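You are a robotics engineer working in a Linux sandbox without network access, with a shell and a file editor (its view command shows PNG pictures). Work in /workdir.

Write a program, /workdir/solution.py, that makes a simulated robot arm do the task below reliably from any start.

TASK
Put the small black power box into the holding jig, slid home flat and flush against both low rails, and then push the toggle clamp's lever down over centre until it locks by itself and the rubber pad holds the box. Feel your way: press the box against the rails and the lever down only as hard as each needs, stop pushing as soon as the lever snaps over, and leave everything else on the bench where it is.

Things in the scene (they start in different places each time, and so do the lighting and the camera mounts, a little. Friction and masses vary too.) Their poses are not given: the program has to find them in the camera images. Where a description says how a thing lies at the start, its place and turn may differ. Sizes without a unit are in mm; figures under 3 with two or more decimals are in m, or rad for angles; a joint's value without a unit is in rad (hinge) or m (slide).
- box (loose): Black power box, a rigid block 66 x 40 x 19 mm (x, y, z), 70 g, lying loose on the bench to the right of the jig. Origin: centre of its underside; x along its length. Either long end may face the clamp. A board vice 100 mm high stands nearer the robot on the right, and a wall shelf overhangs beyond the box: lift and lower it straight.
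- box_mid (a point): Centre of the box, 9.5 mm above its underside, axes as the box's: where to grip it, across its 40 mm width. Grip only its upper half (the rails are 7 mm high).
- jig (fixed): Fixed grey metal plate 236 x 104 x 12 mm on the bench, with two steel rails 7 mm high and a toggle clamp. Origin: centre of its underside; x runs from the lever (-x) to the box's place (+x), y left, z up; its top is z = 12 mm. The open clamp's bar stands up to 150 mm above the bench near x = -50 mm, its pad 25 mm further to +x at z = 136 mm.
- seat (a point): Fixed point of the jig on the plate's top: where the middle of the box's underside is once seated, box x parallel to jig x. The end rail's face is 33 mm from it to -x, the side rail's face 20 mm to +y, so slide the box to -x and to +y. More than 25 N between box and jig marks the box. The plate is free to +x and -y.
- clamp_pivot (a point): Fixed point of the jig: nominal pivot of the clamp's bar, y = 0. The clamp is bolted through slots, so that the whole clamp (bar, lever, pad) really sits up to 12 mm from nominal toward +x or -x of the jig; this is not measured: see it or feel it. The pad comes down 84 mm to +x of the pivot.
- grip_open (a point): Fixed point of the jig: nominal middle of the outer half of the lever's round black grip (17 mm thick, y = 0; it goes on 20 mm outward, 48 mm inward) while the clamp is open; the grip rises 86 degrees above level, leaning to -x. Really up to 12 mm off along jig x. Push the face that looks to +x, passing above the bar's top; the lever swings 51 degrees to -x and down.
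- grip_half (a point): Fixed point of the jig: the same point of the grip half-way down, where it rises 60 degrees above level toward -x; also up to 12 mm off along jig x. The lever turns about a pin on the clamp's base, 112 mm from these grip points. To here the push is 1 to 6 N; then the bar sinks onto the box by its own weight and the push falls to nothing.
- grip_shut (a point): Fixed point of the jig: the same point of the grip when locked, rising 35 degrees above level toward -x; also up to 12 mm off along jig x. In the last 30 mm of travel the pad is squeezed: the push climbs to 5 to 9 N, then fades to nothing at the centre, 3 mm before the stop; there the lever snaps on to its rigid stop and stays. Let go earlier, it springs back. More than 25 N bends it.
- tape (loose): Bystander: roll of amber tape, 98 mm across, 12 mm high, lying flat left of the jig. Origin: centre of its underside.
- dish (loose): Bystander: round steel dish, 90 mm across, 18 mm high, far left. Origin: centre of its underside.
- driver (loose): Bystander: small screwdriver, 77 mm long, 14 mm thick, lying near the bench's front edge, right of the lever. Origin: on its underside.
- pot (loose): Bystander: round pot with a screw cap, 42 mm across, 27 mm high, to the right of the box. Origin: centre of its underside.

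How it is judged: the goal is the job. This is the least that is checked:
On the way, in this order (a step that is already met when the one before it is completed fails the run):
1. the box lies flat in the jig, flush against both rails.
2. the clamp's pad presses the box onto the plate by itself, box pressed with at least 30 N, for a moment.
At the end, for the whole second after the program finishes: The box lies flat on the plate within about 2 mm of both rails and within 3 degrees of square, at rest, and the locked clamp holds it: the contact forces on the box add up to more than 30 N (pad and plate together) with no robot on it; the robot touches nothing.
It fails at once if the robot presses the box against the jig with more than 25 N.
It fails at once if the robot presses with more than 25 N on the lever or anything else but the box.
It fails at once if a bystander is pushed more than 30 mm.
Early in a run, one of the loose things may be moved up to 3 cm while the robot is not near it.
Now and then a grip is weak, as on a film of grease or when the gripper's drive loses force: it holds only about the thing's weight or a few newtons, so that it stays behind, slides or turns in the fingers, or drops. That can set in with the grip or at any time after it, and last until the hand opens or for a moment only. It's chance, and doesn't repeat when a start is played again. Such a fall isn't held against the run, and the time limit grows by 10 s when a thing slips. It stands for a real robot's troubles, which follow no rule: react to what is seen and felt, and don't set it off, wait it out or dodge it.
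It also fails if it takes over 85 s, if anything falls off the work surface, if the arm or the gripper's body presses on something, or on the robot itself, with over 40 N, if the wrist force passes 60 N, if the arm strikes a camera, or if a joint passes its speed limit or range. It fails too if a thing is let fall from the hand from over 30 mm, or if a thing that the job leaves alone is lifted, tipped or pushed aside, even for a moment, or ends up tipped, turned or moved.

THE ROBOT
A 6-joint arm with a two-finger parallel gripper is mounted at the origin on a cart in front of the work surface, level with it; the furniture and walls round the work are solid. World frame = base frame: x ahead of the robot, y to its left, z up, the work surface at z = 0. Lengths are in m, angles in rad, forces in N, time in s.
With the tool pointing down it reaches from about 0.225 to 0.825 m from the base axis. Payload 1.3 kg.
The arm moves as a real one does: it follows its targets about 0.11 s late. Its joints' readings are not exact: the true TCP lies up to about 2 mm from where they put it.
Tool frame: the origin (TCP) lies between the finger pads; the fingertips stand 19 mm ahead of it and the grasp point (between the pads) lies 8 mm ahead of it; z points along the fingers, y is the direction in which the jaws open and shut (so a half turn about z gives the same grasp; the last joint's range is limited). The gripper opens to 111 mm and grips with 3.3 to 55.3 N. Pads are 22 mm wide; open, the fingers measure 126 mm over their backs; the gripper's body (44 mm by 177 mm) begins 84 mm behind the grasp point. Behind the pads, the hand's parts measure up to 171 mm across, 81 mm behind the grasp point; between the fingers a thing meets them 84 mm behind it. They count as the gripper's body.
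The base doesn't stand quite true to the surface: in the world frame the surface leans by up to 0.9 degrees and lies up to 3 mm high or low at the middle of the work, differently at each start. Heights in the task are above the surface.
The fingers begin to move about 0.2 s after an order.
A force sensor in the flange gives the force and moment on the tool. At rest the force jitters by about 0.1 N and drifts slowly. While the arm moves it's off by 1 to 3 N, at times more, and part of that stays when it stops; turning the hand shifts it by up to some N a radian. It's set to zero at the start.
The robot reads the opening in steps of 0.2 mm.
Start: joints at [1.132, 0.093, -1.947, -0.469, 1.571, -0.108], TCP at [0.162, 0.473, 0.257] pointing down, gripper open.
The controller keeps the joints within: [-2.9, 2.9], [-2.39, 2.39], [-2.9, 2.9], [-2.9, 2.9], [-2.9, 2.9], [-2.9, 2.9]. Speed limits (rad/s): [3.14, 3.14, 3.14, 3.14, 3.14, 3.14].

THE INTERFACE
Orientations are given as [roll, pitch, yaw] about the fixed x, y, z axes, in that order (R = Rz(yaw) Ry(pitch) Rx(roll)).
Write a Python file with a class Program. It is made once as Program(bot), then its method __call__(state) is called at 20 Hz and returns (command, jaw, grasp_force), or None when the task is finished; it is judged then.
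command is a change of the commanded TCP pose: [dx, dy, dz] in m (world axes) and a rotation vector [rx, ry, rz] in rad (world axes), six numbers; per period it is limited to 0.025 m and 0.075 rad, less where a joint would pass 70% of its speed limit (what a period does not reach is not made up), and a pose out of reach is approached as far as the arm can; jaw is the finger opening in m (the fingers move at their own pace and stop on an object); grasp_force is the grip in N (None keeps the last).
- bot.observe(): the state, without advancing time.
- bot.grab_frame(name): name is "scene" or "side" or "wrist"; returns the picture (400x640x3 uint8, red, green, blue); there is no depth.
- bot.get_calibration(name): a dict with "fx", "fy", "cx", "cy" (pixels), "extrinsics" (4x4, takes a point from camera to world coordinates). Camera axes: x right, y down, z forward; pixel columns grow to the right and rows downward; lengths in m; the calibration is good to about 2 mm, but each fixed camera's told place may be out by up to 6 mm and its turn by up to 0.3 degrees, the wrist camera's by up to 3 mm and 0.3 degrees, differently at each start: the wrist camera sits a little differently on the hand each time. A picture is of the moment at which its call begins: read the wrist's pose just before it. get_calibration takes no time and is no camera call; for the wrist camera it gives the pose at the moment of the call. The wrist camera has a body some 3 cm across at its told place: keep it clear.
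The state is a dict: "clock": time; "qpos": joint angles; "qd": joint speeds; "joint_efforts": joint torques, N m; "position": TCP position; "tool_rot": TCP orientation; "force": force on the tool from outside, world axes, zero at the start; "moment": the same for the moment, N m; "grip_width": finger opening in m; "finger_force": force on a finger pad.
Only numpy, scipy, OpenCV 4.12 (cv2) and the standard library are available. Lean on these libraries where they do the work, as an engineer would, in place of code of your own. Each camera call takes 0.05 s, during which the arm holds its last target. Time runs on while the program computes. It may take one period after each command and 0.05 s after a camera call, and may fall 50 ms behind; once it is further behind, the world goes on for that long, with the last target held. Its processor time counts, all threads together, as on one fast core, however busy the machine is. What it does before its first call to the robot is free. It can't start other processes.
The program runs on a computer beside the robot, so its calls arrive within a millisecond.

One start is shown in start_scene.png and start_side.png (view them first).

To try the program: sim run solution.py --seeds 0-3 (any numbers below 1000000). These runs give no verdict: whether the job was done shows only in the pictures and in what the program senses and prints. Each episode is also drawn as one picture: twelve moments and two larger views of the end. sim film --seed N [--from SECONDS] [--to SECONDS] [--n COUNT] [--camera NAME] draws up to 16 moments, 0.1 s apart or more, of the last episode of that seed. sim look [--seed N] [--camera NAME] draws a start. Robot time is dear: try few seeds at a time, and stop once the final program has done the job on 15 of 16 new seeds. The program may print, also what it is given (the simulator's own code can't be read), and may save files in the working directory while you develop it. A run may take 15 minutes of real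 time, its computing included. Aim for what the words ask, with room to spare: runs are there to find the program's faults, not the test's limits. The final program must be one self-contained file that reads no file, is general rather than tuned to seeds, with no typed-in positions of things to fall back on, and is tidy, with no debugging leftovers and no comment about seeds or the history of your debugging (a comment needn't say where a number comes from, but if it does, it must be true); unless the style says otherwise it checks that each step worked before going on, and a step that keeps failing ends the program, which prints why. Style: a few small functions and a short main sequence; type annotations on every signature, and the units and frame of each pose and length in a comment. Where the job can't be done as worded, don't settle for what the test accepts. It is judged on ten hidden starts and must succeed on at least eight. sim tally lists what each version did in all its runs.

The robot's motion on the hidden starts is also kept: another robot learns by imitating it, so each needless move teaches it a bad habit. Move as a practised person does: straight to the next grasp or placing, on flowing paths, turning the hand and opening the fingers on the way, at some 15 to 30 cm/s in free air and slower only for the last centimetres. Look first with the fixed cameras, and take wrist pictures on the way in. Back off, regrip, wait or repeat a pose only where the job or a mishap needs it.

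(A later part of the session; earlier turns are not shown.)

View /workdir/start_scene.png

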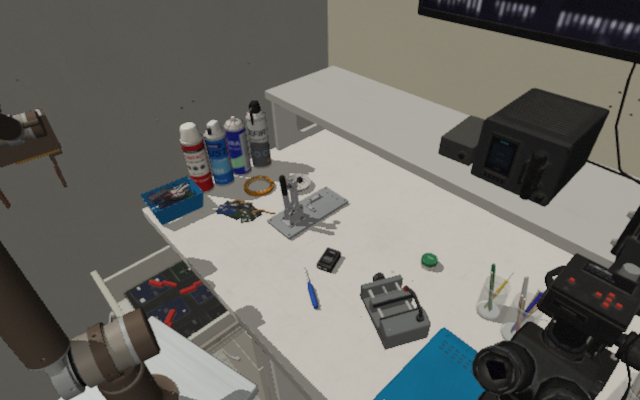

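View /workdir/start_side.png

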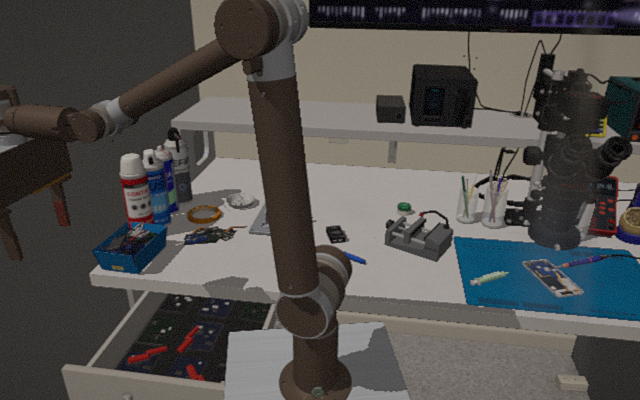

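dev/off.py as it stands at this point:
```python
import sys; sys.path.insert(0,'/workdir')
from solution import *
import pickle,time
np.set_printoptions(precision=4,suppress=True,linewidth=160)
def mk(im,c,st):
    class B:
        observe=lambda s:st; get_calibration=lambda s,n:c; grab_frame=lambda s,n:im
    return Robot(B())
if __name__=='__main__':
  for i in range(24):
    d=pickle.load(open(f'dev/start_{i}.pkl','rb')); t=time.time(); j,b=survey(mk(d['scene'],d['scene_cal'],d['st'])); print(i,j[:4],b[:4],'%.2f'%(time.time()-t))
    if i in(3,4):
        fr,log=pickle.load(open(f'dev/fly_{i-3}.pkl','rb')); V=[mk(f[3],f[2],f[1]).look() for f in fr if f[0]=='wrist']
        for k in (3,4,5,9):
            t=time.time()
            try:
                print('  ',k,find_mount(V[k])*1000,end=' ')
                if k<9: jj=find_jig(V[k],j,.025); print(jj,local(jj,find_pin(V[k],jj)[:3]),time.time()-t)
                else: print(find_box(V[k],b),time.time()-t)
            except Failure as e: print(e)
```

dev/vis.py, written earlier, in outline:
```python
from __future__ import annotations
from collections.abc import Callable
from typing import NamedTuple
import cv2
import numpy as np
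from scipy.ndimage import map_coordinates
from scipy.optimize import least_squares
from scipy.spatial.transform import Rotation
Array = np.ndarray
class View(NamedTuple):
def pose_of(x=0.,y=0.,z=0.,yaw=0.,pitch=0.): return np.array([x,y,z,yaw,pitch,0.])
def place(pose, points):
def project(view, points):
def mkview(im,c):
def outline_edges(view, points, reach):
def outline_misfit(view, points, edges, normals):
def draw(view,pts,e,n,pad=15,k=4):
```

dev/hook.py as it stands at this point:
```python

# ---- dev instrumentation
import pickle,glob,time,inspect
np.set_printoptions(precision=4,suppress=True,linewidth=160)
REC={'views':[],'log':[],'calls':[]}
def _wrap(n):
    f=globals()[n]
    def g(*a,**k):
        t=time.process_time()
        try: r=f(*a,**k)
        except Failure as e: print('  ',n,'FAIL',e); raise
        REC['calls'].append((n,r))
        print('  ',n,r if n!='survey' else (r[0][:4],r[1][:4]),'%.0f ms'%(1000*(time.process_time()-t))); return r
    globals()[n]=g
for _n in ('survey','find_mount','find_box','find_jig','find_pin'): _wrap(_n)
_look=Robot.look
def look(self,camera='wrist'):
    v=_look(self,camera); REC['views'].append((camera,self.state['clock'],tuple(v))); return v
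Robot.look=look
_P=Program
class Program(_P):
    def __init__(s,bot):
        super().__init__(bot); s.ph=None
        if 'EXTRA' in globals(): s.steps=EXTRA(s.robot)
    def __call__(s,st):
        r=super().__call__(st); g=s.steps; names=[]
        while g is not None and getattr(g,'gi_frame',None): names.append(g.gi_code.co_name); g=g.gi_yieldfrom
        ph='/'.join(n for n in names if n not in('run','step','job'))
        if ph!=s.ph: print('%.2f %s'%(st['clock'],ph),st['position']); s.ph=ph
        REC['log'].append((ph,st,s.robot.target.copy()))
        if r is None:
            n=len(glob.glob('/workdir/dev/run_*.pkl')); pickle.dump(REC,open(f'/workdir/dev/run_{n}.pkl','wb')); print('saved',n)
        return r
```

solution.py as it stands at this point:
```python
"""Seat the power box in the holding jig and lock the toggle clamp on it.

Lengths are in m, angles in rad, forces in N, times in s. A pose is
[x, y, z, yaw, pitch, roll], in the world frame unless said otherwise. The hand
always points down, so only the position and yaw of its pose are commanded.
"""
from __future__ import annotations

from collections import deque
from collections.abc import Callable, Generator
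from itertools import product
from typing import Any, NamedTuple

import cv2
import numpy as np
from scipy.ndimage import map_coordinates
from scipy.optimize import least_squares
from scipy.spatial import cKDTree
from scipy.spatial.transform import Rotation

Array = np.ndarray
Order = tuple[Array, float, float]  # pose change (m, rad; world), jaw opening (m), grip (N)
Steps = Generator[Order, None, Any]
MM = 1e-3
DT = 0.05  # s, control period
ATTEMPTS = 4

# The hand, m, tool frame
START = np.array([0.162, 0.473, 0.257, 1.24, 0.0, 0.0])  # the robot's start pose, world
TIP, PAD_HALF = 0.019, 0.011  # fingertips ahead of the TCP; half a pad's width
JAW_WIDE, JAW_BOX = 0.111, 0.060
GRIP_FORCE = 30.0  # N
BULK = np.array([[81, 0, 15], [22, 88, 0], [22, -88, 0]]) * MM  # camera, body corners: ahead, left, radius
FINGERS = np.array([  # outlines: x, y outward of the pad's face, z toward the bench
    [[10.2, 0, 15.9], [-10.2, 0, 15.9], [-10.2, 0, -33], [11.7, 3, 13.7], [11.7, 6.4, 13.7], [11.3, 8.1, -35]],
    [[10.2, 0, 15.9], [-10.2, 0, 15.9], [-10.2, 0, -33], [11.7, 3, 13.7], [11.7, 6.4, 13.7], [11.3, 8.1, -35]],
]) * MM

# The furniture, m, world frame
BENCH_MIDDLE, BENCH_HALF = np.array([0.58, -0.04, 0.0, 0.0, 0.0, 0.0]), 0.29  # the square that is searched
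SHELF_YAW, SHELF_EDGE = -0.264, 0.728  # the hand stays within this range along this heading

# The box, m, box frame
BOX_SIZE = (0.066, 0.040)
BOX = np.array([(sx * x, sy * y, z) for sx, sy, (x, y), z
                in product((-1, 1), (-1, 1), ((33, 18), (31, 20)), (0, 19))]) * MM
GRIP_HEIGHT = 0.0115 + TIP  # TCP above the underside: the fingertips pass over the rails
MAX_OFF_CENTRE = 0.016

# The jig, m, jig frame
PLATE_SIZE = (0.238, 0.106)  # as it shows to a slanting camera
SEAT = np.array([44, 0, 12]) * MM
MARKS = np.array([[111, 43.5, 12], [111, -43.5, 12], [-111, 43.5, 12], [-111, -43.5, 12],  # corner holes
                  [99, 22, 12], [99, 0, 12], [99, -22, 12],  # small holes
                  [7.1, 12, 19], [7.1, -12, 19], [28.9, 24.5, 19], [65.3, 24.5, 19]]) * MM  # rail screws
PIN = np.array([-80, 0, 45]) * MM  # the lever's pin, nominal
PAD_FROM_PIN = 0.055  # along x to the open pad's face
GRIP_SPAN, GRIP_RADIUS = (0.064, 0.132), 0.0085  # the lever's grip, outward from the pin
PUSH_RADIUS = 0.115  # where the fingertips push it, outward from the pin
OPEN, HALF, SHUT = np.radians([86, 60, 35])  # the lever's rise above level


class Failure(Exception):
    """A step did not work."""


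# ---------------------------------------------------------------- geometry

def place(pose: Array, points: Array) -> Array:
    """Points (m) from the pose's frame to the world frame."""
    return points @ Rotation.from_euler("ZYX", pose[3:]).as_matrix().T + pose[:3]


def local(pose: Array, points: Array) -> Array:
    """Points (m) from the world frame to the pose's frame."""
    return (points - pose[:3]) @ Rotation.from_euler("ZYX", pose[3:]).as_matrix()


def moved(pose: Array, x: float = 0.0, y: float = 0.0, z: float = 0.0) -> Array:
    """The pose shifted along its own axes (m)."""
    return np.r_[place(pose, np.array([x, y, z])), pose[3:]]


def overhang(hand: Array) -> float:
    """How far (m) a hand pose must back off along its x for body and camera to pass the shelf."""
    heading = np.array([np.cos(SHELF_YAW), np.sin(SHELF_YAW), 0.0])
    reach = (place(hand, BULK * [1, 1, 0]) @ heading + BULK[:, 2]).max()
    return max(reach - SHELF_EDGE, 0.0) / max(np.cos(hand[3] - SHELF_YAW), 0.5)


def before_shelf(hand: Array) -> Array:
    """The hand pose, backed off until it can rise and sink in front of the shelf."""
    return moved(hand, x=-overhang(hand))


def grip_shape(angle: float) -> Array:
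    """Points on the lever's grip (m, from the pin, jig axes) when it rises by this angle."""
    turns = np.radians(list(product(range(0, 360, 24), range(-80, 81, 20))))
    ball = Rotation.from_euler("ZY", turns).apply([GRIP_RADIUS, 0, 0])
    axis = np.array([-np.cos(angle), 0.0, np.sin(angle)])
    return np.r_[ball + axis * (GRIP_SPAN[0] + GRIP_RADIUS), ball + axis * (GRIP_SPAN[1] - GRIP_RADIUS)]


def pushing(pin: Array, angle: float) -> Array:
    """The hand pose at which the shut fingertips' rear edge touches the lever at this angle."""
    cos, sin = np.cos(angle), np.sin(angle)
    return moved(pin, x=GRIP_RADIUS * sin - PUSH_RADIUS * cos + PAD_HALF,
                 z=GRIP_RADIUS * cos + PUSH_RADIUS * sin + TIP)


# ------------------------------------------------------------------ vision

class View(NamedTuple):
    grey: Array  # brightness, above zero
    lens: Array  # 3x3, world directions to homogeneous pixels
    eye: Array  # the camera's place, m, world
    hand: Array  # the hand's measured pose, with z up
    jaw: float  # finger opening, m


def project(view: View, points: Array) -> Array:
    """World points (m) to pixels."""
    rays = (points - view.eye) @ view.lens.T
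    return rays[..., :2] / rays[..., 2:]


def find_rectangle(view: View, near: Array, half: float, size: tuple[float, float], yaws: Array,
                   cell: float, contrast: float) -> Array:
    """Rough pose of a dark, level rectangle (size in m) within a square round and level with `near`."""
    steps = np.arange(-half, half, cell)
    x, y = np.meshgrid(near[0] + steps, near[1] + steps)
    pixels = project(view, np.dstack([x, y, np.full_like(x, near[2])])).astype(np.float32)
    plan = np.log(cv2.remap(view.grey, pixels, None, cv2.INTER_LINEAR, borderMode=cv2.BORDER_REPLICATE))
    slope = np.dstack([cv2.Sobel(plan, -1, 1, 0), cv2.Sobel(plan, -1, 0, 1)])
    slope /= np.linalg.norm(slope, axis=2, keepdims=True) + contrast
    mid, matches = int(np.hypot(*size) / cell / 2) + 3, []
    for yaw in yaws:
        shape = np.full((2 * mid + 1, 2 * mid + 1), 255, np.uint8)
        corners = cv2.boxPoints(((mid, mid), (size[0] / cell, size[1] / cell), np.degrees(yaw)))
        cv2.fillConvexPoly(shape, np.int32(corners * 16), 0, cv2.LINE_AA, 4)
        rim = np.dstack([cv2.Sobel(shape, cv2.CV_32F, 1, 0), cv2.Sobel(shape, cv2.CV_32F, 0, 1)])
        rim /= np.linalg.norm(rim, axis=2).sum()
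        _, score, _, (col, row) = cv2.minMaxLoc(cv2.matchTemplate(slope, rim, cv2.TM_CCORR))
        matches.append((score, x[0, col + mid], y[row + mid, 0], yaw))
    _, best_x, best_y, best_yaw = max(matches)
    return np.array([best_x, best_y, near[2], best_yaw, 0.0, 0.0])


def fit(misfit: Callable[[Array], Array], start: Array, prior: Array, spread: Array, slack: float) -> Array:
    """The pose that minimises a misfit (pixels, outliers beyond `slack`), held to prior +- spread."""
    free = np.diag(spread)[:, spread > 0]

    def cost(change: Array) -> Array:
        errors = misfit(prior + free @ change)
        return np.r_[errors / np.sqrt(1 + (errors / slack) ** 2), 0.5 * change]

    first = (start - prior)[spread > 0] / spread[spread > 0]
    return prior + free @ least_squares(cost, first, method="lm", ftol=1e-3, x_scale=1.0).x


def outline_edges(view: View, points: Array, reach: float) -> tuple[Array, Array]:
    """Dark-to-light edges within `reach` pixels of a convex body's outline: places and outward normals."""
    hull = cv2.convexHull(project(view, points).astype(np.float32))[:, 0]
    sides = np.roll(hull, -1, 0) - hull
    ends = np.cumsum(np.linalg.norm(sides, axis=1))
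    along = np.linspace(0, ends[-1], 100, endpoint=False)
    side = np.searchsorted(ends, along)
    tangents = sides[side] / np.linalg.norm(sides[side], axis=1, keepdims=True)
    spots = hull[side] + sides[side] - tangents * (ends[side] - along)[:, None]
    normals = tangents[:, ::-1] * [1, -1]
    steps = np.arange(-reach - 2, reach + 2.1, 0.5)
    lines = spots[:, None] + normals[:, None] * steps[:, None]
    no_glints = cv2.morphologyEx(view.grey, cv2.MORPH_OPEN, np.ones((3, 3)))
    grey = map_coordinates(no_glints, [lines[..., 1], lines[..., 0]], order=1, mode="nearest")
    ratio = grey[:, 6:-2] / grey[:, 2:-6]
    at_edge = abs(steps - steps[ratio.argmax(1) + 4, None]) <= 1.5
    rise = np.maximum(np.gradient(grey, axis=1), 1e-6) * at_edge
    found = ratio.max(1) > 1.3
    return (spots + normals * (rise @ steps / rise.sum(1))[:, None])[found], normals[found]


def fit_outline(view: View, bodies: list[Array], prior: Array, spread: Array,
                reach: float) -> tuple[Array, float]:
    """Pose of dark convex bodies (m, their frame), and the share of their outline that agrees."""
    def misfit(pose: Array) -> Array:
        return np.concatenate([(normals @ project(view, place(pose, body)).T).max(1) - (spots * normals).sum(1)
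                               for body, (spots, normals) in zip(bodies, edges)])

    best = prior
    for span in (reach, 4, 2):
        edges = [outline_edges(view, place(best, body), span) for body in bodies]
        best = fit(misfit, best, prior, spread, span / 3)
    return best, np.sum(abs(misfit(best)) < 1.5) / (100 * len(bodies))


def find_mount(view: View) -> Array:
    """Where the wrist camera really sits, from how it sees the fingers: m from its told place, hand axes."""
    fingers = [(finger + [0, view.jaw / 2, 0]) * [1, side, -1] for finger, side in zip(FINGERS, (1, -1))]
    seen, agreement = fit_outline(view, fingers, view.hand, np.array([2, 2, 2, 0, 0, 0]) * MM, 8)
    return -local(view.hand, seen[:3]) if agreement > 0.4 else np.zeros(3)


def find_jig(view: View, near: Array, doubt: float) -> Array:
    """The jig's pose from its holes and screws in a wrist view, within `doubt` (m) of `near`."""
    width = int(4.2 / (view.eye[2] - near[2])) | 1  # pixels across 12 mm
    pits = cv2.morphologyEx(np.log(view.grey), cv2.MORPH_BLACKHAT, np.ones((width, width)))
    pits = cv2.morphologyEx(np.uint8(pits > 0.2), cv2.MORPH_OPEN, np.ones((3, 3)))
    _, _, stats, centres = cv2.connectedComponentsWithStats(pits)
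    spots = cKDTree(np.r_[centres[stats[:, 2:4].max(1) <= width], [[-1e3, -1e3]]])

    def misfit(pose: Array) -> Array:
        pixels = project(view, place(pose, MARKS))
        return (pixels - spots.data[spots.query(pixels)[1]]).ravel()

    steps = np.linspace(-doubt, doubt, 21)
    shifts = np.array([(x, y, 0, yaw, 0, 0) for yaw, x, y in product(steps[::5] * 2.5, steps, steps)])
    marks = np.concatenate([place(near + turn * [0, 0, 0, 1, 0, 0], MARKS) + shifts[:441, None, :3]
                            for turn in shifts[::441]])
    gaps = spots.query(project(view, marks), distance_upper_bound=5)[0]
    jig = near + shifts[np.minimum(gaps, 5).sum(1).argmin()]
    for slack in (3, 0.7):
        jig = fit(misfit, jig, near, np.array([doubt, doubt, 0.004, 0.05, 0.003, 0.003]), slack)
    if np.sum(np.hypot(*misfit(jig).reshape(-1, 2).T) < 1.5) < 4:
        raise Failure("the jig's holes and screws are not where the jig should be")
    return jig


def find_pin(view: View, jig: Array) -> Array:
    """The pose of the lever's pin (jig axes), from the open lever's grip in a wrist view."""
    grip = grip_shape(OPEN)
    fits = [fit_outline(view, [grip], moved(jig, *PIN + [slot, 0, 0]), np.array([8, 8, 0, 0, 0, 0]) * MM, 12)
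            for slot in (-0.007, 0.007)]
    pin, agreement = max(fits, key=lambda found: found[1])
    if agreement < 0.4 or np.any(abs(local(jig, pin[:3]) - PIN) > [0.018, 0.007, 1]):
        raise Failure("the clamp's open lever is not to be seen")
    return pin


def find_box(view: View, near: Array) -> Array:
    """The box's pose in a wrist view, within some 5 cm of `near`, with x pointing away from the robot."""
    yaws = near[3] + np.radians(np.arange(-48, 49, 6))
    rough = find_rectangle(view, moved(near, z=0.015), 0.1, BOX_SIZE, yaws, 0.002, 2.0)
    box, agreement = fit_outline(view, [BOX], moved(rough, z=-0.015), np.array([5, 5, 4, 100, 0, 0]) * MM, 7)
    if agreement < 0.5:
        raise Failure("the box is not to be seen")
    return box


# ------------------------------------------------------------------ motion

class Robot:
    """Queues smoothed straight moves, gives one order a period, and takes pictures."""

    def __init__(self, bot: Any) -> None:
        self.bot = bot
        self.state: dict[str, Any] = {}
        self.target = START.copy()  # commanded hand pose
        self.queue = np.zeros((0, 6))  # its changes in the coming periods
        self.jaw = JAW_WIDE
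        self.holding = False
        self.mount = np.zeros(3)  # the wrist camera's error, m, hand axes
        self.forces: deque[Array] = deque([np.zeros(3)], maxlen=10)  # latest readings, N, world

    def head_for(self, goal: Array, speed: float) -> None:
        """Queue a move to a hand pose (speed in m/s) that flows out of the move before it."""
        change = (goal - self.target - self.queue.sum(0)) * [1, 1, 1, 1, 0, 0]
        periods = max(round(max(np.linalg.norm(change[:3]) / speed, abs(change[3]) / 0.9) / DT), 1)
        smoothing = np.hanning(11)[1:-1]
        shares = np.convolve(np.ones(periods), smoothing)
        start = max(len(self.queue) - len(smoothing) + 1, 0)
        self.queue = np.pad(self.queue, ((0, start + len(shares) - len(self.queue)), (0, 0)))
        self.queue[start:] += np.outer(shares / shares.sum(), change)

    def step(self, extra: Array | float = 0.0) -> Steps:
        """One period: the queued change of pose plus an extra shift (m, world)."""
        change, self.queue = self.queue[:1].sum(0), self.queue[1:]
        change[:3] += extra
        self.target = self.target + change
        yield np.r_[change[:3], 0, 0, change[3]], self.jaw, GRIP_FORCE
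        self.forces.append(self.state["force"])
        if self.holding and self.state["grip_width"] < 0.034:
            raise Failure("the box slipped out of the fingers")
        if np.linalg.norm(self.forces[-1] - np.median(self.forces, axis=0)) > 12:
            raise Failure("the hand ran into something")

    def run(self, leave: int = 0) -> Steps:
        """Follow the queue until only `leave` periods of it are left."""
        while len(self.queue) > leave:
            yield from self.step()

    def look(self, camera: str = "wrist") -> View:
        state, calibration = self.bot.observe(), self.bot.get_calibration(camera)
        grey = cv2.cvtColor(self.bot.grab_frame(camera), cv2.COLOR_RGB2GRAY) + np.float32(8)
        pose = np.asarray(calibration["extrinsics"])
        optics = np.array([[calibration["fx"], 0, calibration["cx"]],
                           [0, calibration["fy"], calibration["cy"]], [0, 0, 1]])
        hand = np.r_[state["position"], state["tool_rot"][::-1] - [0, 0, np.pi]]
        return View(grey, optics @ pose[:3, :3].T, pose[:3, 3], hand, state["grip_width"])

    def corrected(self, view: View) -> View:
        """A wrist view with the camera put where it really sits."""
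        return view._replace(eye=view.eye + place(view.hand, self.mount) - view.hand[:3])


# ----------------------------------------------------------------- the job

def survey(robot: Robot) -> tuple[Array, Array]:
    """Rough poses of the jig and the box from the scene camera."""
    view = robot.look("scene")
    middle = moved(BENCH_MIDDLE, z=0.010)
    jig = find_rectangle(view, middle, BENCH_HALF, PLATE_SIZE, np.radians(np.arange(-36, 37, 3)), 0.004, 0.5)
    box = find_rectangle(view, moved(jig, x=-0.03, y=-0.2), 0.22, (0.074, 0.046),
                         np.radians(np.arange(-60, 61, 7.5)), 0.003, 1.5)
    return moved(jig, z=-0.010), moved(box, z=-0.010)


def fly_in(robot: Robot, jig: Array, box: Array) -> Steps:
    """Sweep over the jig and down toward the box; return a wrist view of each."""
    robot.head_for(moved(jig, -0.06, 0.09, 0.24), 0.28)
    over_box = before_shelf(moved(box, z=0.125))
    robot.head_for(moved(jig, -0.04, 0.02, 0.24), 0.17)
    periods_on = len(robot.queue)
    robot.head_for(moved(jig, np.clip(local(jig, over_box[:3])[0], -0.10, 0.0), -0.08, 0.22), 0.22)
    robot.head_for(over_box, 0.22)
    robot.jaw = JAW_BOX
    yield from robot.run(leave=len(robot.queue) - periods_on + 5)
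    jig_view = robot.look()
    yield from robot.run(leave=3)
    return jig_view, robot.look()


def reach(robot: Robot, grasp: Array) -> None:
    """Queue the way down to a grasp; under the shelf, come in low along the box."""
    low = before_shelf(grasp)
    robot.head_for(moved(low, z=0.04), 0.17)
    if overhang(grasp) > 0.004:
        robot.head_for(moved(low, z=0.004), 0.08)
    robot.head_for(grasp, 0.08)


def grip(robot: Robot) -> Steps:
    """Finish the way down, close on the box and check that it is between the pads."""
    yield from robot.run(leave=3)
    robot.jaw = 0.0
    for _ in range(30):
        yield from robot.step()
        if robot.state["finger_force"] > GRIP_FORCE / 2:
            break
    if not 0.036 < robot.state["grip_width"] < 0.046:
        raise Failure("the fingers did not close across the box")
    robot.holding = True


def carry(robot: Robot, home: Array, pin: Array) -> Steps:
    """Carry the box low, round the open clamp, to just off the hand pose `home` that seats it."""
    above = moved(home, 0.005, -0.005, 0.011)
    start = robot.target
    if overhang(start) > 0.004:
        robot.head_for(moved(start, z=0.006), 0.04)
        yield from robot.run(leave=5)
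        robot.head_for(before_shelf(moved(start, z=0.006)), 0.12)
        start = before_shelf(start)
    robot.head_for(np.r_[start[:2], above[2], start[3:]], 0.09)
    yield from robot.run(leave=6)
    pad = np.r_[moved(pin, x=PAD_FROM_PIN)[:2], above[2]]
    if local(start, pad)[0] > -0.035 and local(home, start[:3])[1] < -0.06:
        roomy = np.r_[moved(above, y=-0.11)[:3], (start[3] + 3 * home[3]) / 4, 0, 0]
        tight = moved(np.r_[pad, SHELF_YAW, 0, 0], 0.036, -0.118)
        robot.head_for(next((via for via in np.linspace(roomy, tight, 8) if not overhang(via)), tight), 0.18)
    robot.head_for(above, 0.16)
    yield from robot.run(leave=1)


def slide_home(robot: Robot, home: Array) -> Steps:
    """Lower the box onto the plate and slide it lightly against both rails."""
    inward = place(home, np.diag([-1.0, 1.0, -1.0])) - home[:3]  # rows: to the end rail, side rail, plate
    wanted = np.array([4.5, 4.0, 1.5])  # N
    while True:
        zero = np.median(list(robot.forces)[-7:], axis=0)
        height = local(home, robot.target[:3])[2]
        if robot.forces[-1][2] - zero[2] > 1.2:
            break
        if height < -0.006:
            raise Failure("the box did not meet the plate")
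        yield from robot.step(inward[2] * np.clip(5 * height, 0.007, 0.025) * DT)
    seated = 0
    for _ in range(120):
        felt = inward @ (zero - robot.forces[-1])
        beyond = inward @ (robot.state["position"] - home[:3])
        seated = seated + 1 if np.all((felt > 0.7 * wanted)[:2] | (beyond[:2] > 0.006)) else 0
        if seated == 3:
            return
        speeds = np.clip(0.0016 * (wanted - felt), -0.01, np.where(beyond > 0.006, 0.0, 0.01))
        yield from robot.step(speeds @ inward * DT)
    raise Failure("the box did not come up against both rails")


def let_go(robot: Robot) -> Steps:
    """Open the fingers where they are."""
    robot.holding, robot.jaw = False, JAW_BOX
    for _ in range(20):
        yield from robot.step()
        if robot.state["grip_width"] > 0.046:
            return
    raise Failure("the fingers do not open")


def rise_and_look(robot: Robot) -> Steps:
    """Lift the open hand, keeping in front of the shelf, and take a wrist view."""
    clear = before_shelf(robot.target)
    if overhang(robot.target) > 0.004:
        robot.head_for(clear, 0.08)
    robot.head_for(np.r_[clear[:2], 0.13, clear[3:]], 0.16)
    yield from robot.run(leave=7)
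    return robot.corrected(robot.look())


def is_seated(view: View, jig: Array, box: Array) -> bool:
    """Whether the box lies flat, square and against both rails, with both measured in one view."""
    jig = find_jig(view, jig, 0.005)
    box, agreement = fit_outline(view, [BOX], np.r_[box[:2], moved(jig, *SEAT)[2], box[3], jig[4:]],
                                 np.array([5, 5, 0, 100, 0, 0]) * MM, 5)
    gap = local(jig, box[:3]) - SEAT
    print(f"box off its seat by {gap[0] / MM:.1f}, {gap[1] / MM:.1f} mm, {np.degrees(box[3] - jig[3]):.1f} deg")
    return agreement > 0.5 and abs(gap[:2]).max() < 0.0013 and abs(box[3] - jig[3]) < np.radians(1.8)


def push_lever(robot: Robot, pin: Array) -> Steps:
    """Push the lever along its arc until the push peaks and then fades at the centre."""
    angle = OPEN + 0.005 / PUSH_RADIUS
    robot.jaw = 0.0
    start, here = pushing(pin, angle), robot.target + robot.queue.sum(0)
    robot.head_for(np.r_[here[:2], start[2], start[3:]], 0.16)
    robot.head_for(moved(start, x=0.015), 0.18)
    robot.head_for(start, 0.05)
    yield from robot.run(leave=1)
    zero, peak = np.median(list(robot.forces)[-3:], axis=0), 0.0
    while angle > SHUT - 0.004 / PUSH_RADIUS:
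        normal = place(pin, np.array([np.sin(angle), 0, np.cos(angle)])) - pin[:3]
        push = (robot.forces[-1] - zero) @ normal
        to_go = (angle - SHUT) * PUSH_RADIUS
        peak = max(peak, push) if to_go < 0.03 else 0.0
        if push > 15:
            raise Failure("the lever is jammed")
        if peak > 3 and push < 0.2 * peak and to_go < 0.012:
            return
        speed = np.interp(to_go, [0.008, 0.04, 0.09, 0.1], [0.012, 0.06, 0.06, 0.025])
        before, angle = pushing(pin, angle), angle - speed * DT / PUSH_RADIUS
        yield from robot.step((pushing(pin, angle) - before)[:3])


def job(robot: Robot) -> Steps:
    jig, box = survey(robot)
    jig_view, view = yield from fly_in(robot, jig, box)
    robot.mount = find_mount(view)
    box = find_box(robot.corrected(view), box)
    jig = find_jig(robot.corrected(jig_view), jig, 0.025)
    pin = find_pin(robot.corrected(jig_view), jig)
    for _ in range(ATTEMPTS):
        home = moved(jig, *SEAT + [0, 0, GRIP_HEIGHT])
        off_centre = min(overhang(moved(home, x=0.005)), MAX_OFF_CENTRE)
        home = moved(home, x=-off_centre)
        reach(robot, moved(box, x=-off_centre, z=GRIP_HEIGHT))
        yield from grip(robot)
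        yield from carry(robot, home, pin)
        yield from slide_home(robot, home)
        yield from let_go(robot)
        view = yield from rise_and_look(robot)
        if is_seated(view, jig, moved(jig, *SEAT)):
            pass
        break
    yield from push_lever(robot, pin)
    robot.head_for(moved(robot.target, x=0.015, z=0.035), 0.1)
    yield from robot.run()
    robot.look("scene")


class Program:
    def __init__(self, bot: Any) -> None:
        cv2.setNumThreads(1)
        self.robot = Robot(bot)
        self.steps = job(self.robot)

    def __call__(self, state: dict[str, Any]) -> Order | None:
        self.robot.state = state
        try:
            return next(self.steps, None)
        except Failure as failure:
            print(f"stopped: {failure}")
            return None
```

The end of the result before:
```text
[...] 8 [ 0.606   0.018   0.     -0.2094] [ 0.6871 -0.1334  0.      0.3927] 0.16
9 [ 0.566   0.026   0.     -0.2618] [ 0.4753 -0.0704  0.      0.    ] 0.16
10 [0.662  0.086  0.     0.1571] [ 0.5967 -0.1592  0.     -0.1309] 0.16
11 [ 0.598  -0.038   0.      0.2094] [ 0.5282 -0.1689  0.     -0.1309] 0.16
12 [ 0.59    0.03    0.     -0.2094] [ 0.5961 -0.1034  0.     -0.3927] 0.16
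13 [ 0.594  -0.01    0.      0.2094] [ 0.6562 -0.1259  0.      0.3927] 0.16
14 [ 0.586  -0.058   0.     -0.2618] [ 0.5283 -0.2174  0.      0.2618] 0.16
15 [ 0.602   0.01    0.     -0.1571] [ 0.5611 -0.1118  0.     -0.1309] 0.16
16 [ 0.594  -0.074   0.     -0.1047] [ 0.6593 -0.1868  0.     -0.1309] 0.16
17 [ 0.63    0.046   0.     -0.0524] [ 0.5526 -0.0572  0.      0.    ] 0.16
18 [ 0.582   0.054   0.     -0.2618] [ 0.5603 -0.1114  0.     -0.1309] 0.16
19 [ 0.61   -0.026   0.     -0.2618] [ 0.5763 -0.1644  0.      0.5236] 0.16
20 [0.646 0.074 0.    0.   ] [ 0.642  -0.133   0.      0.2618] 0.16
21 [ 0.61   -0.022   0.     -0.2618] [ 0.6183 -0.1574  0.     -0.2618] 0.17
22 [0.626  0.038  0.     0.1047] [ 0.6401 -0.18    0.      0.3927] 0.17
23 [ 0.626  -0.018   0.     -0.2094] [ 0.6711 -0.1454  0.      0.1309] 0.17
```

```bash
cd /workdir; cat > dev/cal3.py <<'E'
from off import *
from vis import draw,sheet
import solution as S
ims=[]
for fn in('fly_0','fly_1'):
    fr,log=pickle.load(open(f'dev/{fn}.pkl','rb')); j,b=survey(mk(fr[0][3],fr[0][2],fr[0][1])); print(j,b)
    R=[mk(f[3],f[2],f[1]) for f in fr if f[0]=='wrist']; V=[r.look() for r in R]; R[0].mount=find_mount(V[9]); V=[R[0].corrected(v) for v in V]
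    for k in range(2,8):
        try:
            jj=find_jig(V[k],j,.025); print(k,jj,end=' '); p=find_pin(V[k],jj); print(local(jj,p[:3]))
        except Failure as e: print(k,e)
    for k in (2,4,7,8,9):
        try: bb=find_box(V[k],b)
        except Failure as e: print(e); continue
        print(k,bb); P=place(bb,BOX); ims.append(draw(V[k],P,*outline_edges(V[k],P,3),8,6))
sheet(ims,'dev/a.png')
E
python3 dev/cal3.py
```

View /workdir/dev/a.png

```text
[0.63   0.034  0.     0.0524 0.     0.    ] [ 0.5075 -0.1233  0.      0.      0.      0.    ]
2 [ 0.6343  0.0376 -0.0021  0.0468 -0.0001 -0.0001] [-0.0957 -0.0024  0.045 ]
3 [ 0.6344  0.0381 -0.0031  0.0501 -0.0001 -0.0001] [-0.0971 -0.0016  0.045 ]
4 [ 0.6342  0.0388 -0.0047  0.0489  0.0003  0.0001] 4 the clamp's open lever is not to be seen
5 [ 0.6342  0.0389 -0.0042  0.0484  0.0001  0.0002] [-0.0954 -0.001   0.045 ]
6 [ 0.6336  0.039  -0.004   0.0476 -0.0002 -0.0002] [-0.0932 -0.0012  0.045 ]
7 [ 0.6345  0.041  -0.003   0.0493 -0.0007  0.0006] 7 the clamp's open lever is not to be seen
2 [ 0.5284 -0.1307 -0.0067  0.0007  0.      0.    ]
4 [ 0.5277 -0.13   -0.0077  0.0005  0.      0.    ]
7 [ 0.5274 -0.1278 -0.0085 -0.0078  0.      0.    ]
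8 [ 0.5316 -0.1273 -0.0045  0.0125  0.      0.    ]
9 [ 0.5269 -0.1273 -0.0109  0.0525  0.      0.    ]
[ 0.61   -0.03    0.      0.1047  0.      0.    ] [ 0.5881 -0.194   0.      0.1309  0.      0.    ]
2 [ 0.6141 -0.03   -0.0011  0.0921  0.001   0.0001] [-0.0726 -0.0044  0.045 ]
3 [ 0.6142 -0.0293 -0.002   0.0902  0.0009  0.0003] [-0.0749 -0.0036  0.045 ]
4 [ 0.6139 -0.0285 -0.0007  0.0886  0.0011 -0.0002] 4 the clamp's open lever is not to be seen
5 [ 0.6139 -0.0286 -0.0021  0.0893  0.0003 -0.    ] [-0.0764 -0.0014  0.045 ]
6 [ 0.6134 -0.0283 -0.0007  0.0871  0.0003 -0.0001] [-0.0745 -0.0011  0.045 ]
7 [ 0.6139 -0.0275 -0.0011  0.097  -0.0002  0.0001] [-0.0773  0.0047  0.045 ]
2 [ 0.5869 -0.2018 -0.0025  0.1374  0.      0.    ]
4 [ 0.6039 -0.2094 -0.003   0.1306  0.      0.    ]
7 [ 0.6033 -0.2067 -0.004   0.1143  0.      0.    ]
8 [ 0.6058 -0.205  -0.0003  0.1312  0.      0.    ]
9 [ 0.605  -0.2054 -0.0022  0.1154  0.      0.    ]
```

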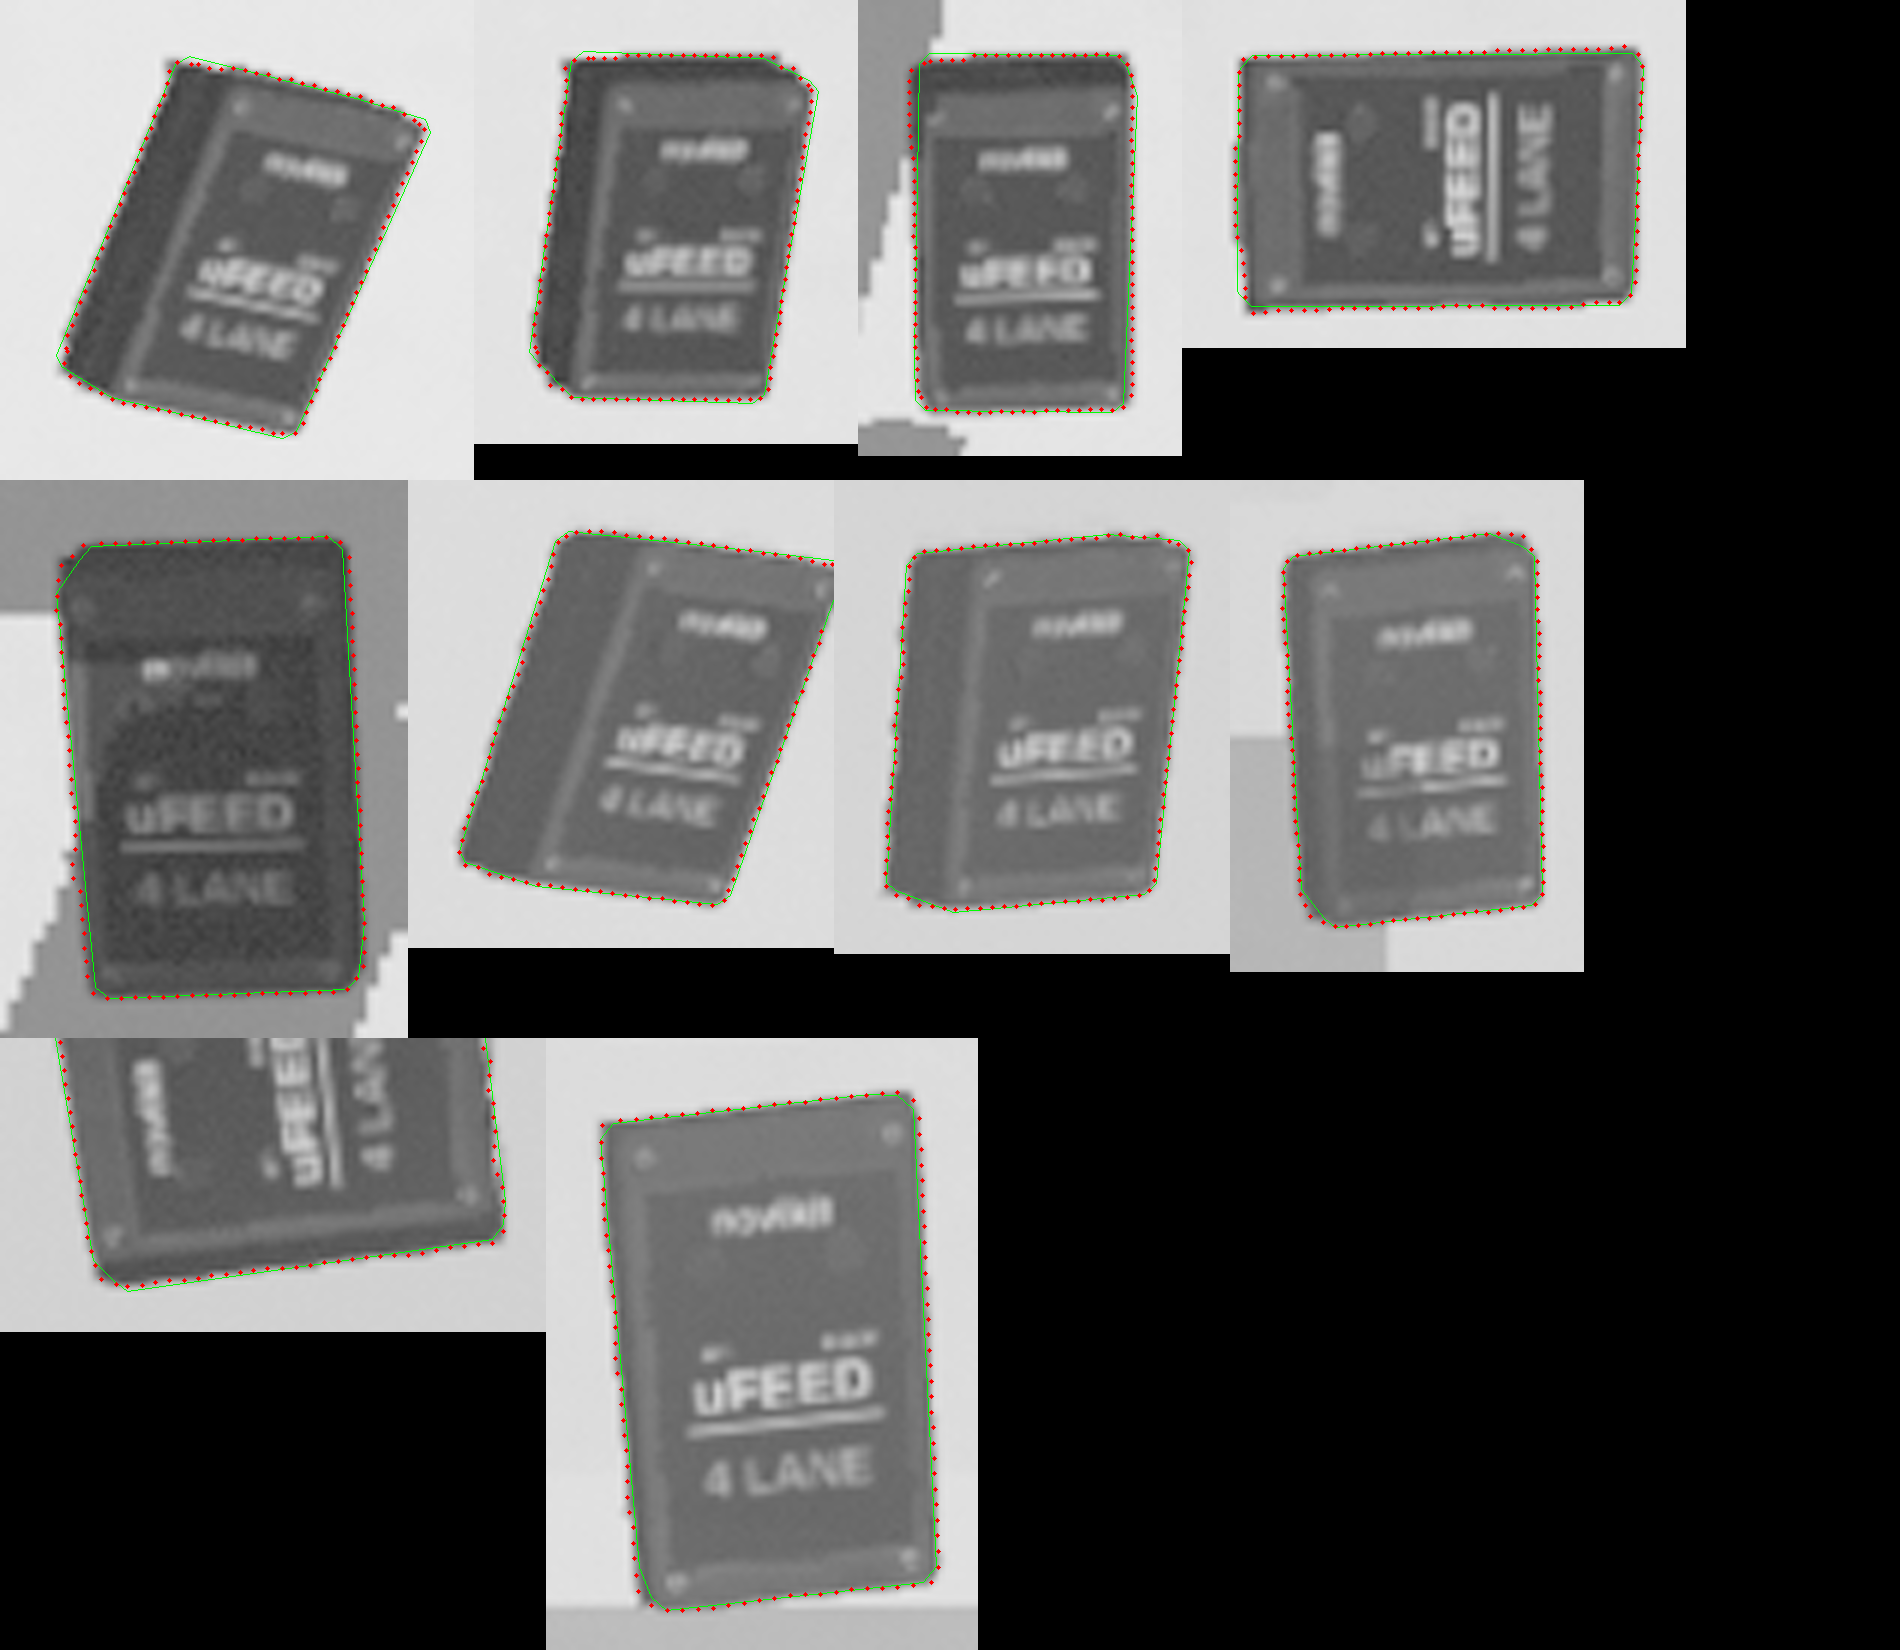

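```bash
cd /workdir; cat > dev/p.py <<'E'
import re
s=open('solution.py').read()
a=s.index('def outline_edges'); b=s.index('def find_mount')
s=s[:a]+'''def outline_edges(view: View, pose: Array, body: Array, reach: float) -> Array:
    """Dark-to-light edges within `reach` pixels of the outline of a convex body (m, in the pose's frame).

    One row each: the body's point (3), the edge's pixel (2) and its outward normal (2).
    """
    pixels = project(view, place(pose, body))
    hull = cv2.convexHull(pixels.astype(np.float32), returnPoints=False)[:, 0]
    hull = np.r_[hull, hull[0]]
    sides = np.diff(pixels[hull], axis=0)
    ends = np.r_[0, np.cumsum(np.linalg.norm(sides, axis=1))]
    along = np.linspace(0, ends[-1], OUTLINE_POINTS, endpoint=False)
    points = np.column_stack([np.interp(along, ends, axis) for axis in body[hull].T])
    normals = (sides[:, ::-1] * [1, -1] / np.diff(ends)[:, None])[np.searchsorted(ends, along, "right") - 1]
    spots = project(view, place(pose, points))
    steps = np.arange(-reach - 2, reach + 2.1, 0.5)
    lines = spots[:, None] + normals[:, None] * steps[:, None]
    no_glints = cv2.morphologyEx(view.grey, cv2.MORPH_OPEN, np.ones((3, 3)))
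    grey = map_coordinates(no_glints, [lines[..., 1], lines[..., 0]], order=1, mode="nearest")
    ratio = grey[:, 6:-2] / grey[:, 2:-6]
    at_edge = abs(steps - steps[ratio.argmax(1) + 4, None]) <= 2
    rise = np.maximum(np.gradient(grey, axis=1), 1e-6) * at_edge
    edges = spots + normals * (rise @ steps / rise.sum(1))[:, None]
    return np.c_[points, edges, normals][ratio.max(1) > 1.3]


def fit_outline(view: View, bodies: list[Array], prior: Array, spread: Array,
                reach: float) -> tuple[Array, float]:
    """Pose of dark convex bodies (m, their frame), and the share of their outline that agrees with it."""
    def misfit(pose: Array) -> Array:
        return np.sum((project(view, place(pose, edges[:, :3])) - edges[:, 3:5]) * edges[:, 5:], axis=1)

    best = prior
    for span in (reach, 4, 2):
        edges = np.concatenate([outline_edges(view, best, body, span) for body in bodies])
        best = fit(misfit, best, prior, spread, span / 3)
    return best, np.sum(abs(misfit(best)) < 1.5) / (OUTLINE_POINTS * len(bodies))


'''+s[b:]
s=s.replace("ATTEMPTS = 4\n","ATTEMPTS = 4\nOUTLINE_POINTS = 100\n")
s=s.replace('''least_squares(cost, first, method="lm", ftol=1e-3, x_scale=1.0).x''','''least_squares(cost, first + 1e-3, xtol=1e-2, max_nfev=8).x''')
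s=s.replace('''        errors = misfit(prior + free @ change)
        return np.r_[errors / np.sqrt(1 + (errors / slack) ** 2), 0.5 * change]

    first = (start - prior)[spread > 0] / spread[spread > 0]
    return prior + free @ least_squares(cost, first + 1e-3, xtol=1e-2, max_nfev=8).x''','''        errors = misfit(start + free @ change)
        return np.r_[errors / np.sqrt(1 + (errors / slack) ** 2), 0.5 * (so_far + change)]

    so_far = (start - prior)[spread > 0] / spread[spread > 0]
    return start + free @ least_squares(cost, np.zeros_like(so_far), xtol=1e-2, max_nfev=6).x''')
open('solution.py','w').write(s)
E
python3 dev/p.py; sed -i 's/P,\*outline_edges(V\[k\],P,3),8,6/P,outline_edges(V[k],bb,BOX,3)[:,3:5],0,8,6/; s/try: bb=find_box(V\[k\],b)/try: t=time.time();bb=find_box(V[k],b);print("%.3f"%(time.time()-t),end=" ")/' dev/cal3.py; python3 dev/cal3.py
cat dev/hook.py >/dev/null; cat solution.py dev/touch.py dev/hook.py > dev/t.py; sed -i 's/^        if r is None:$/        if r is None:/; s/n=len(glob.glob(.\/workdir\/dev\/run_\*.pkl.)); /n="%06d"%(int(time.time()*1000)%10**6) if 0 else "%06x"%(hash(tuple(REC["log"][0][1]["qpos"]))%16**6); /' dev/hook.py; grep -n "pickle.dump" dev/hook.py
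```

```text
[0.63   0.034  0.     0.0524 0.     0.    ] [ 0.5075 -0.1233  0.      0.      0.      0.    ]
2 [ 0.6344  0.0376 -0.0021  0.0468 -0.0001 -0.0001] [-0.0947 -0.0011  0.045 ]
3 [ 0.6345  0.0381 -0.0031  0.0501 -0.0001 -0.0001] [-0.0924  0.0004  0.045 ]
4 [ 0.6343  0.0388 -0.0046  0.0489  0.0003  0.0001] [-0.0956 -0.0011  0.045 ]
5 [ 0.6343  0.0389 -0.0041  0.0484  0.0001  0.0002] [-0.0952 -0.001   0.045 ]
6 [ 0.6337  0.039  -0.0039  0.0476 -0.0002 -0.0002] [-0.0918 -0.0012  0.045 ]
7 [ 0.6346  0.041  -0.0029  0.0493 -0.0007  0.0006] 7 the clamp's open lever is not to be seen
0.069 2 [ 0.5284 -0.1313 -0.0077  0.0288  0.      0.    ]
0.070 4 [ 0.5278 -0.13   -0.0076  0.0266  0.      0.    ]
0.070 7 [ 0.5291 -0.1276 -0.0042  0.0322  0.      0.    ]
0.079 8 [ 0.5321 -0.1274 -0.0006  0.0323  0.      0.    ]
0.087 9 [ 0.5286 -0.1278 -0.0064  0.0374  0.      0.    ]
[ 0.61   -0.03    0.      0.1047  0.      0.    ] [ 0.5881 -0.194   0.      0.1309  0.      0.    ]
2 [ 0.6141 -0.03   -0.001   0.0921  0.001   0.0001] [-0.0727 -0.0044  0.045 ]
3 [ 0.6142 -0.0293 -0.0018  0.0902  0.0009  0.0003] [-0.0749 -0.0035  0.045 ]
4 [ 0.6139 -0.0286 -0.0007  0.0886  0.001  -0.0002] 4 the clamp's open lever is not to be seen
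5 [ 0.6139 -0.0287 -0.002   0.0894  0.0003 -0.    ] [-0.0765 -0.0014  0.045 ]
6 [ 0.6135 -0.0283 -0.0006  0.0871  0.0003 -0.0001] [-0.07    0.0001  0.045 ]
7 [ 0.614  -0.0271 -0.0014  0.0941 -0.0002 -0.0004] [-0.0777  0.0041  0.045 ]
0.069 2 [ 0.587  -0.2014 -0.002   0.1143  0.      0.    ]
0.064 4 [ 0.6041 -0.2092 -0.0027  0.1153  0.      0.    ]
0.082 7 [ 0.6041 -0.2057 -0.0003  0.11    0.      0.    ]
0.088 8 [ 0.6058 -0.2052 -0.0006  0.1053  0.      0.    ]
0.074 9 [ 0.6054 -0.2048  0.0022  0.1066  0.      0.    ]
32:            n="%06d"%(int(time.time()*1000)%10**6) if 0 else "%06x"%(hash(tuple(REC["log"][0][1]["qpos"]))%16**6); pickle.dump(REC,open(f'/workdir/dev/run_{n}.pkl','wb')); print('saved',n)
```

```bash
cd /workdir; cat > dev/cal4.py <<'E'
from off import *
import solution as S, inspect
src=inspect.getsource(S.outline_edges)
def shape(l,w,c,tc,h): return np.array([(sx*(x-i),sy*(y-i),z) for sx,sy,(x,y),(z,i) in product((-1,1),(-1,1),((l,w-c),(l-c,w)),((0,0),(h-tc,0),(h,tc)))])*MM
for fn in('fly_0','fly_1'):
    fr,log=pickle.load(open(f'dev/{fn}.pkl','rb')); j,b=survey(mk(fr[0][3],fr[0][2],fr[0][1]))
    R=[mk(f[3],f[2],f[1]) for f in fr if f[0]=='wrist']; V=[r.look() for r in R]
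    b=find_box(V[9],b)
    print(fn); 
    for k,(u,v) in ((9,(170,283)),(5,(215,283))): print(V[k].grey[v,u-12:u+6].round())
    for gam in (1,1.5,2.2):
        exec(src.replace('no_glints = cv2.morphologyEx(view.grey, cv2.MORPH_OPEN, np.ones((3, 3)))',f'no_glints = cv2.morphologyEx(view.grey, cv2.MORPH_OPEN, np.ones((3, 3)))**{gam}').replace('> 1.3',f'> 1.3**{gam}'),S.__dict__)
        print(gam,'z',[round(1000*fit_outline(V[k],[BOX],b*[1,1,0,1,1,1],np.array([5,5,30,100,0,0])*MM,5)[0][2],1) for k in(4,5,7,8,9)],'mount',find_mount(V[9])*1e3,find_mount(V[5])*1e3)
        ks=(4,5,7,9); x=np.r_[b[:4]*1e3,33,20,1]
        for it in range(2):
          P=np.r_[x[:4]/1e3,0,0]; B=shape(x[4],x[5],1.5,1,19); E=[S.outline_edges(V[k],P,B,3) for k in ks]; x0=x.copy()
          r=least_squares(lambda x:np.concatenate([np.sum((project(V[k],place(np.r_[x[:4]/1e3,0,0],e[:,:3]*[x[4]/x0[4],x[5]/x0[5],x[6]]))-e[:,3:5])*e[:,5:],1) for k,e in zip(ks,E)]),np.r_[x[:6],1],loss='soft_l1',f_scale=.5);x=r.x
        print('   ',x.round(2),np.median(abs(r.fun)))
E
python3 dev/cal4.py
```

```text
fly_0
[46. 46. 51. 44. 44. 46. 44. 50. 43. 44. 44. 46. 48. 47. 47. 44. 45. 48.]
[215. 217. 216. 218. 217. 217. 217. 217. 216. 216. 214. 217. 217. 216. 216. 217. 218. 216.]
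1 z [np.float64(-6.7), np.float64(-7.0), np.float64(-3.9), np.float64(0.8), np.float64(-5.4)] mount [ 0.0988 -0.0079 -1.4738] [ 0.1741  0.0195 -1.6181]
    [ 529.13 -127.91   -0.29   32.49   32.89   20.26    0.89] 0.2610061419657502
1.5 z [np.float64(-4.7), np.float64(-5.2), np.float64(-2.6), np.float64(2.2), np.float64(-4.6)] mount [ 0.1875 -0.0085 -1.3646] [ 0.2257  0.0075 -1.4503]
    [ 529.14 -127.91   -0.47   32.47   32.97   20.35    0.9 ] 0.2532639277990435
2.2 z [np.float64(-2.7), np.float64(-3.1), np.float64(-1.6), np.float64(3.8), np.float64(-3.5)] mount [ 0.2324 -0.0371 -1.1002] [ 0.2853 -0.0087 -1.2545]
    [ 529.14 -127.91   -0.64   32.19   33.05   20.46    0.92] 0.24674914252589225
fly_1
[51. 49. 50. 47. 46. 55. 58. 54. 51. 43. 51. 58. 58. 50. 46. 49. 60. 62.]
[197. 198. 197. 197. 197. 196. 196. 197. 197. 198. 197. 197. 196. 196. 197. 196. 196. 198.]
1 z [np.float64(-5.3), np.float64(-5.1), np.float64(-2.9), np.float64(-3.2), np.float64(-0.2)] mount [ 0.1505 -0.1424  2.5216] [-0.1074  0.1576  1.554 ]
    [ 605.07 -204.37    3.05  111.12   32.55   20.19    0.93] 0.16771466892243847
1.5 z [np.float64(-4.1), np.float64(-3.9), np.float64(-1.9), np.float64(-2.2), np.float64(0.5)] mount [ 0.1115 -0.1294  2.6194] [-0.0821  0.1522  1.6718]
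    [ 605.08 -204.36    2.99  111.15   32.62   20.25    0.94] 0.17169459060634967
2.2 z [np.float64(-2.6), np.float64(-2.4), np.float64(-0.6), np.float64(-1.0), np.float64(1.7)] mount [ 0.1062 -0.1189  2.7595] [-0.0291  0.1594  1.7882]
    [ 605.08 -204.33    2.91  111.05   32.7    20.32    0.95] 0.1787043310493308
```

```bash
cd /workdir; cat > dev/p.py <<'E'
s=open('solution.py').read()
s=s.replace("np.gradient(grey, axis=1), 1e-6)","np.gradient(grey ** 2.2, axis=1), 1e-6)")
s=s.replace('''BOX = np.array([(sx * x, sy * y, z) for sx, sy, (x, y), z
                in product((-1, 1), (-1, 1), ((33, 18), (31, 20)), (0, 19))]) * MM''','''BOX = np.array([(sx * (x - bevel), sy * (y - bevel), z) for sx, sy, (x, y), (z, bevel) in product(  # as it shows
    (-1, 1), (-1, 1), ((32.9, 18.9), (31.4, 20.4)), ((0, 0), (16.8, 0), (17.8, 1)))]) * MM''')
s=s.replace("z=0.125","z=0.11").replace("GRIP_HEIGHT = 0.0115","GRIP_HEIGHT = 0.012")
s=s.replace('''    jig_view = robot.look()
    yield from robot.run(leave=3)
    return jig_view, robot.look()
''','''    view = robot.look()
    jig = find_jig(view, jig, 0.025)
    yield from robot.step()
    pin = find_pin(view, jig)
    yield from robot.run(leave=3)
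    view = robot.look()
    robot.mount = find_mount(view)
    return moved(jig, *robot.mount), moved(pin, *robot.mount), robot.corrected(view)
''')
s=s.replace('''    jig_view, view = yield from fly_in(robot, jig, box)
    robot.mount = find_mount(view)
    box = find_box(robot.corrected(view), box)
    jig = find_jig(robot.corrected(jig_view), jig, 0.025)
    pin = find_pin(robot.corrected(jig_view), jig)
''','''    jig, pin, view = yield from fly_in(robot, jig, box)
    box = find_box(view, np.r_[box[:2], jig[2], box[3:]])
''').replace("np.array([5, 5, 4, 100, 0, 0])","np.array([5, 5, 0.4, 100, 0, 0])")
open('solution.py','w').write(s)
s=open('dev/hook.py').read()
s=s.replace('n="%06d"%(int(time.time()*1000)%10**6) if 0 else ','n=')
open('dev/hook.py','w').write(s)
E
python3 dev/p.py;cat solution.py dev/touch.py dev/hook.py > dev/t.py; sim run dev/t.py --seeds 3-4
```

```text
seed 3: ran (21.55 s)
  peaks (forces smoothed over 0.04 s; joint_speed as a share of its limit): {'wrist_N': 8.9, 'joint_speed': 0.23}
  printed:
       survey (array([0.63  , 0.034 , 0.    , 0.0524]), array([ 0.5075, -0.1233,  0.    ,  0.    ])) 186 ms
    0.00 EXTRA/fly_in [0.1636 0.4676 0.2528]
       find_jig [ 0.634   0.0383 -0.0027  0.048  -0.0003 -0.0002] 40 ms
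       find_pin [ 0.5385  0.033   0.0423  0.048  -0.0003 -0.0002] 58 ms
       find_mount [ 0.0001 -0.0003 -0.0002] 36 ms
       find_box [ 0.5296 -0.1284 -0.0023  0.0329  0.      0.    ] 64 ms
    3.85 EXTRA/grip [ 0.5129 -0.1174  0.1258]
    5.30 EXTRA/carry [ 0.5166 -0.1292  0.0294]
    7.45 EXTRA/slide_home [0.6689 0.0347 0.0516]
    10.75 EXTRA/let_go [0.6665 0.0392 0.0448]
    11.05 EXTRA/rise_and_look [0.6646 0.0434 0.0433]
       find_jig [ 0.6343  0.0382 -0.0003  0.0482 -0.0021 -0.0004] 52 ms
    box off its seat by 2.1, -0.7 mm, -0.2 deg
    11.60 EXTRA/push_lever [0.659  0.0473 0.0861]
    16.00 EXTRA [0.4616 0.0287 0.1383]
    TOUCH: bench minus box estimate, mm -0.277649596513733
    20.25  [ 0.5302 -0.1281  0.0164]
    saved a6d2a2
seed 4: ran (21.4 s)
  peaks (forces smoothed over 0.04 s; joint_speed as a share of its limit): {'wrist_N': 9.13, 'joint_speed': 0.34}
  printed:
       survey (array([ 0.61  , -0.03  ,  0.    ,  0.1047]), array([ 0.5881, -0.194 ,  0.    ,  0.1309])) 213 ms
    0.00 EXTRA/fly_in [0.1595 0.4693 0.2528]
       find_jig [ 0.6137 -0.0278 -0.003   0.0883  0.0007 -0.0001] 64 ms
       find_pin [ 0.5393 -0.0349  0.0421  0.0883  0.0007 -0.0001] 56 ms
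       find_mount [-0.     -0.0003  0.0035] 40 ms
       find_box [ 0.6047 -0.2052  0.0016  0.111   0.      0.    ] 76 ms
    3.85 EXTRA/grip [ 0.5893 -0.1881  0.1256]
    5.30 EXTRA/carry [ 0.5961 -0.2065  0.0336]
    7.15 EXTRA/slide_home [ 0.6533 -0.0241  0.0551]
    11.30 EXTRA/let_go [ 0.6509 -0.0254  0.0448]
    11.60 EXTRA/rise_and_look [ 0.6492 -0.0211  0.043 ]
       find_jig [ 0.614  -0.0279  0.002   0.0846  0.0009 -0.0002] 52 ms
    box off its seat by 1.9, -0.7 mm, 0.1 deg
    12.15 EXTRA/push_lever [ 0.6441 -0.0182  0.0861]
    16.05 EXTRA [ 0.4682 -0.041   0.1463]
    TOUCH: bench minus box estimate, mm 2.179981466759402
    20.10  [ 0.6053 -0.2054  0.0228]
    saved 1a69d9
seed 3 drawn, picture: /workdir/pics/film_29_3.png
seed 4 drawn, picture: /workdir/pics/film_29_4.png
2 run
```

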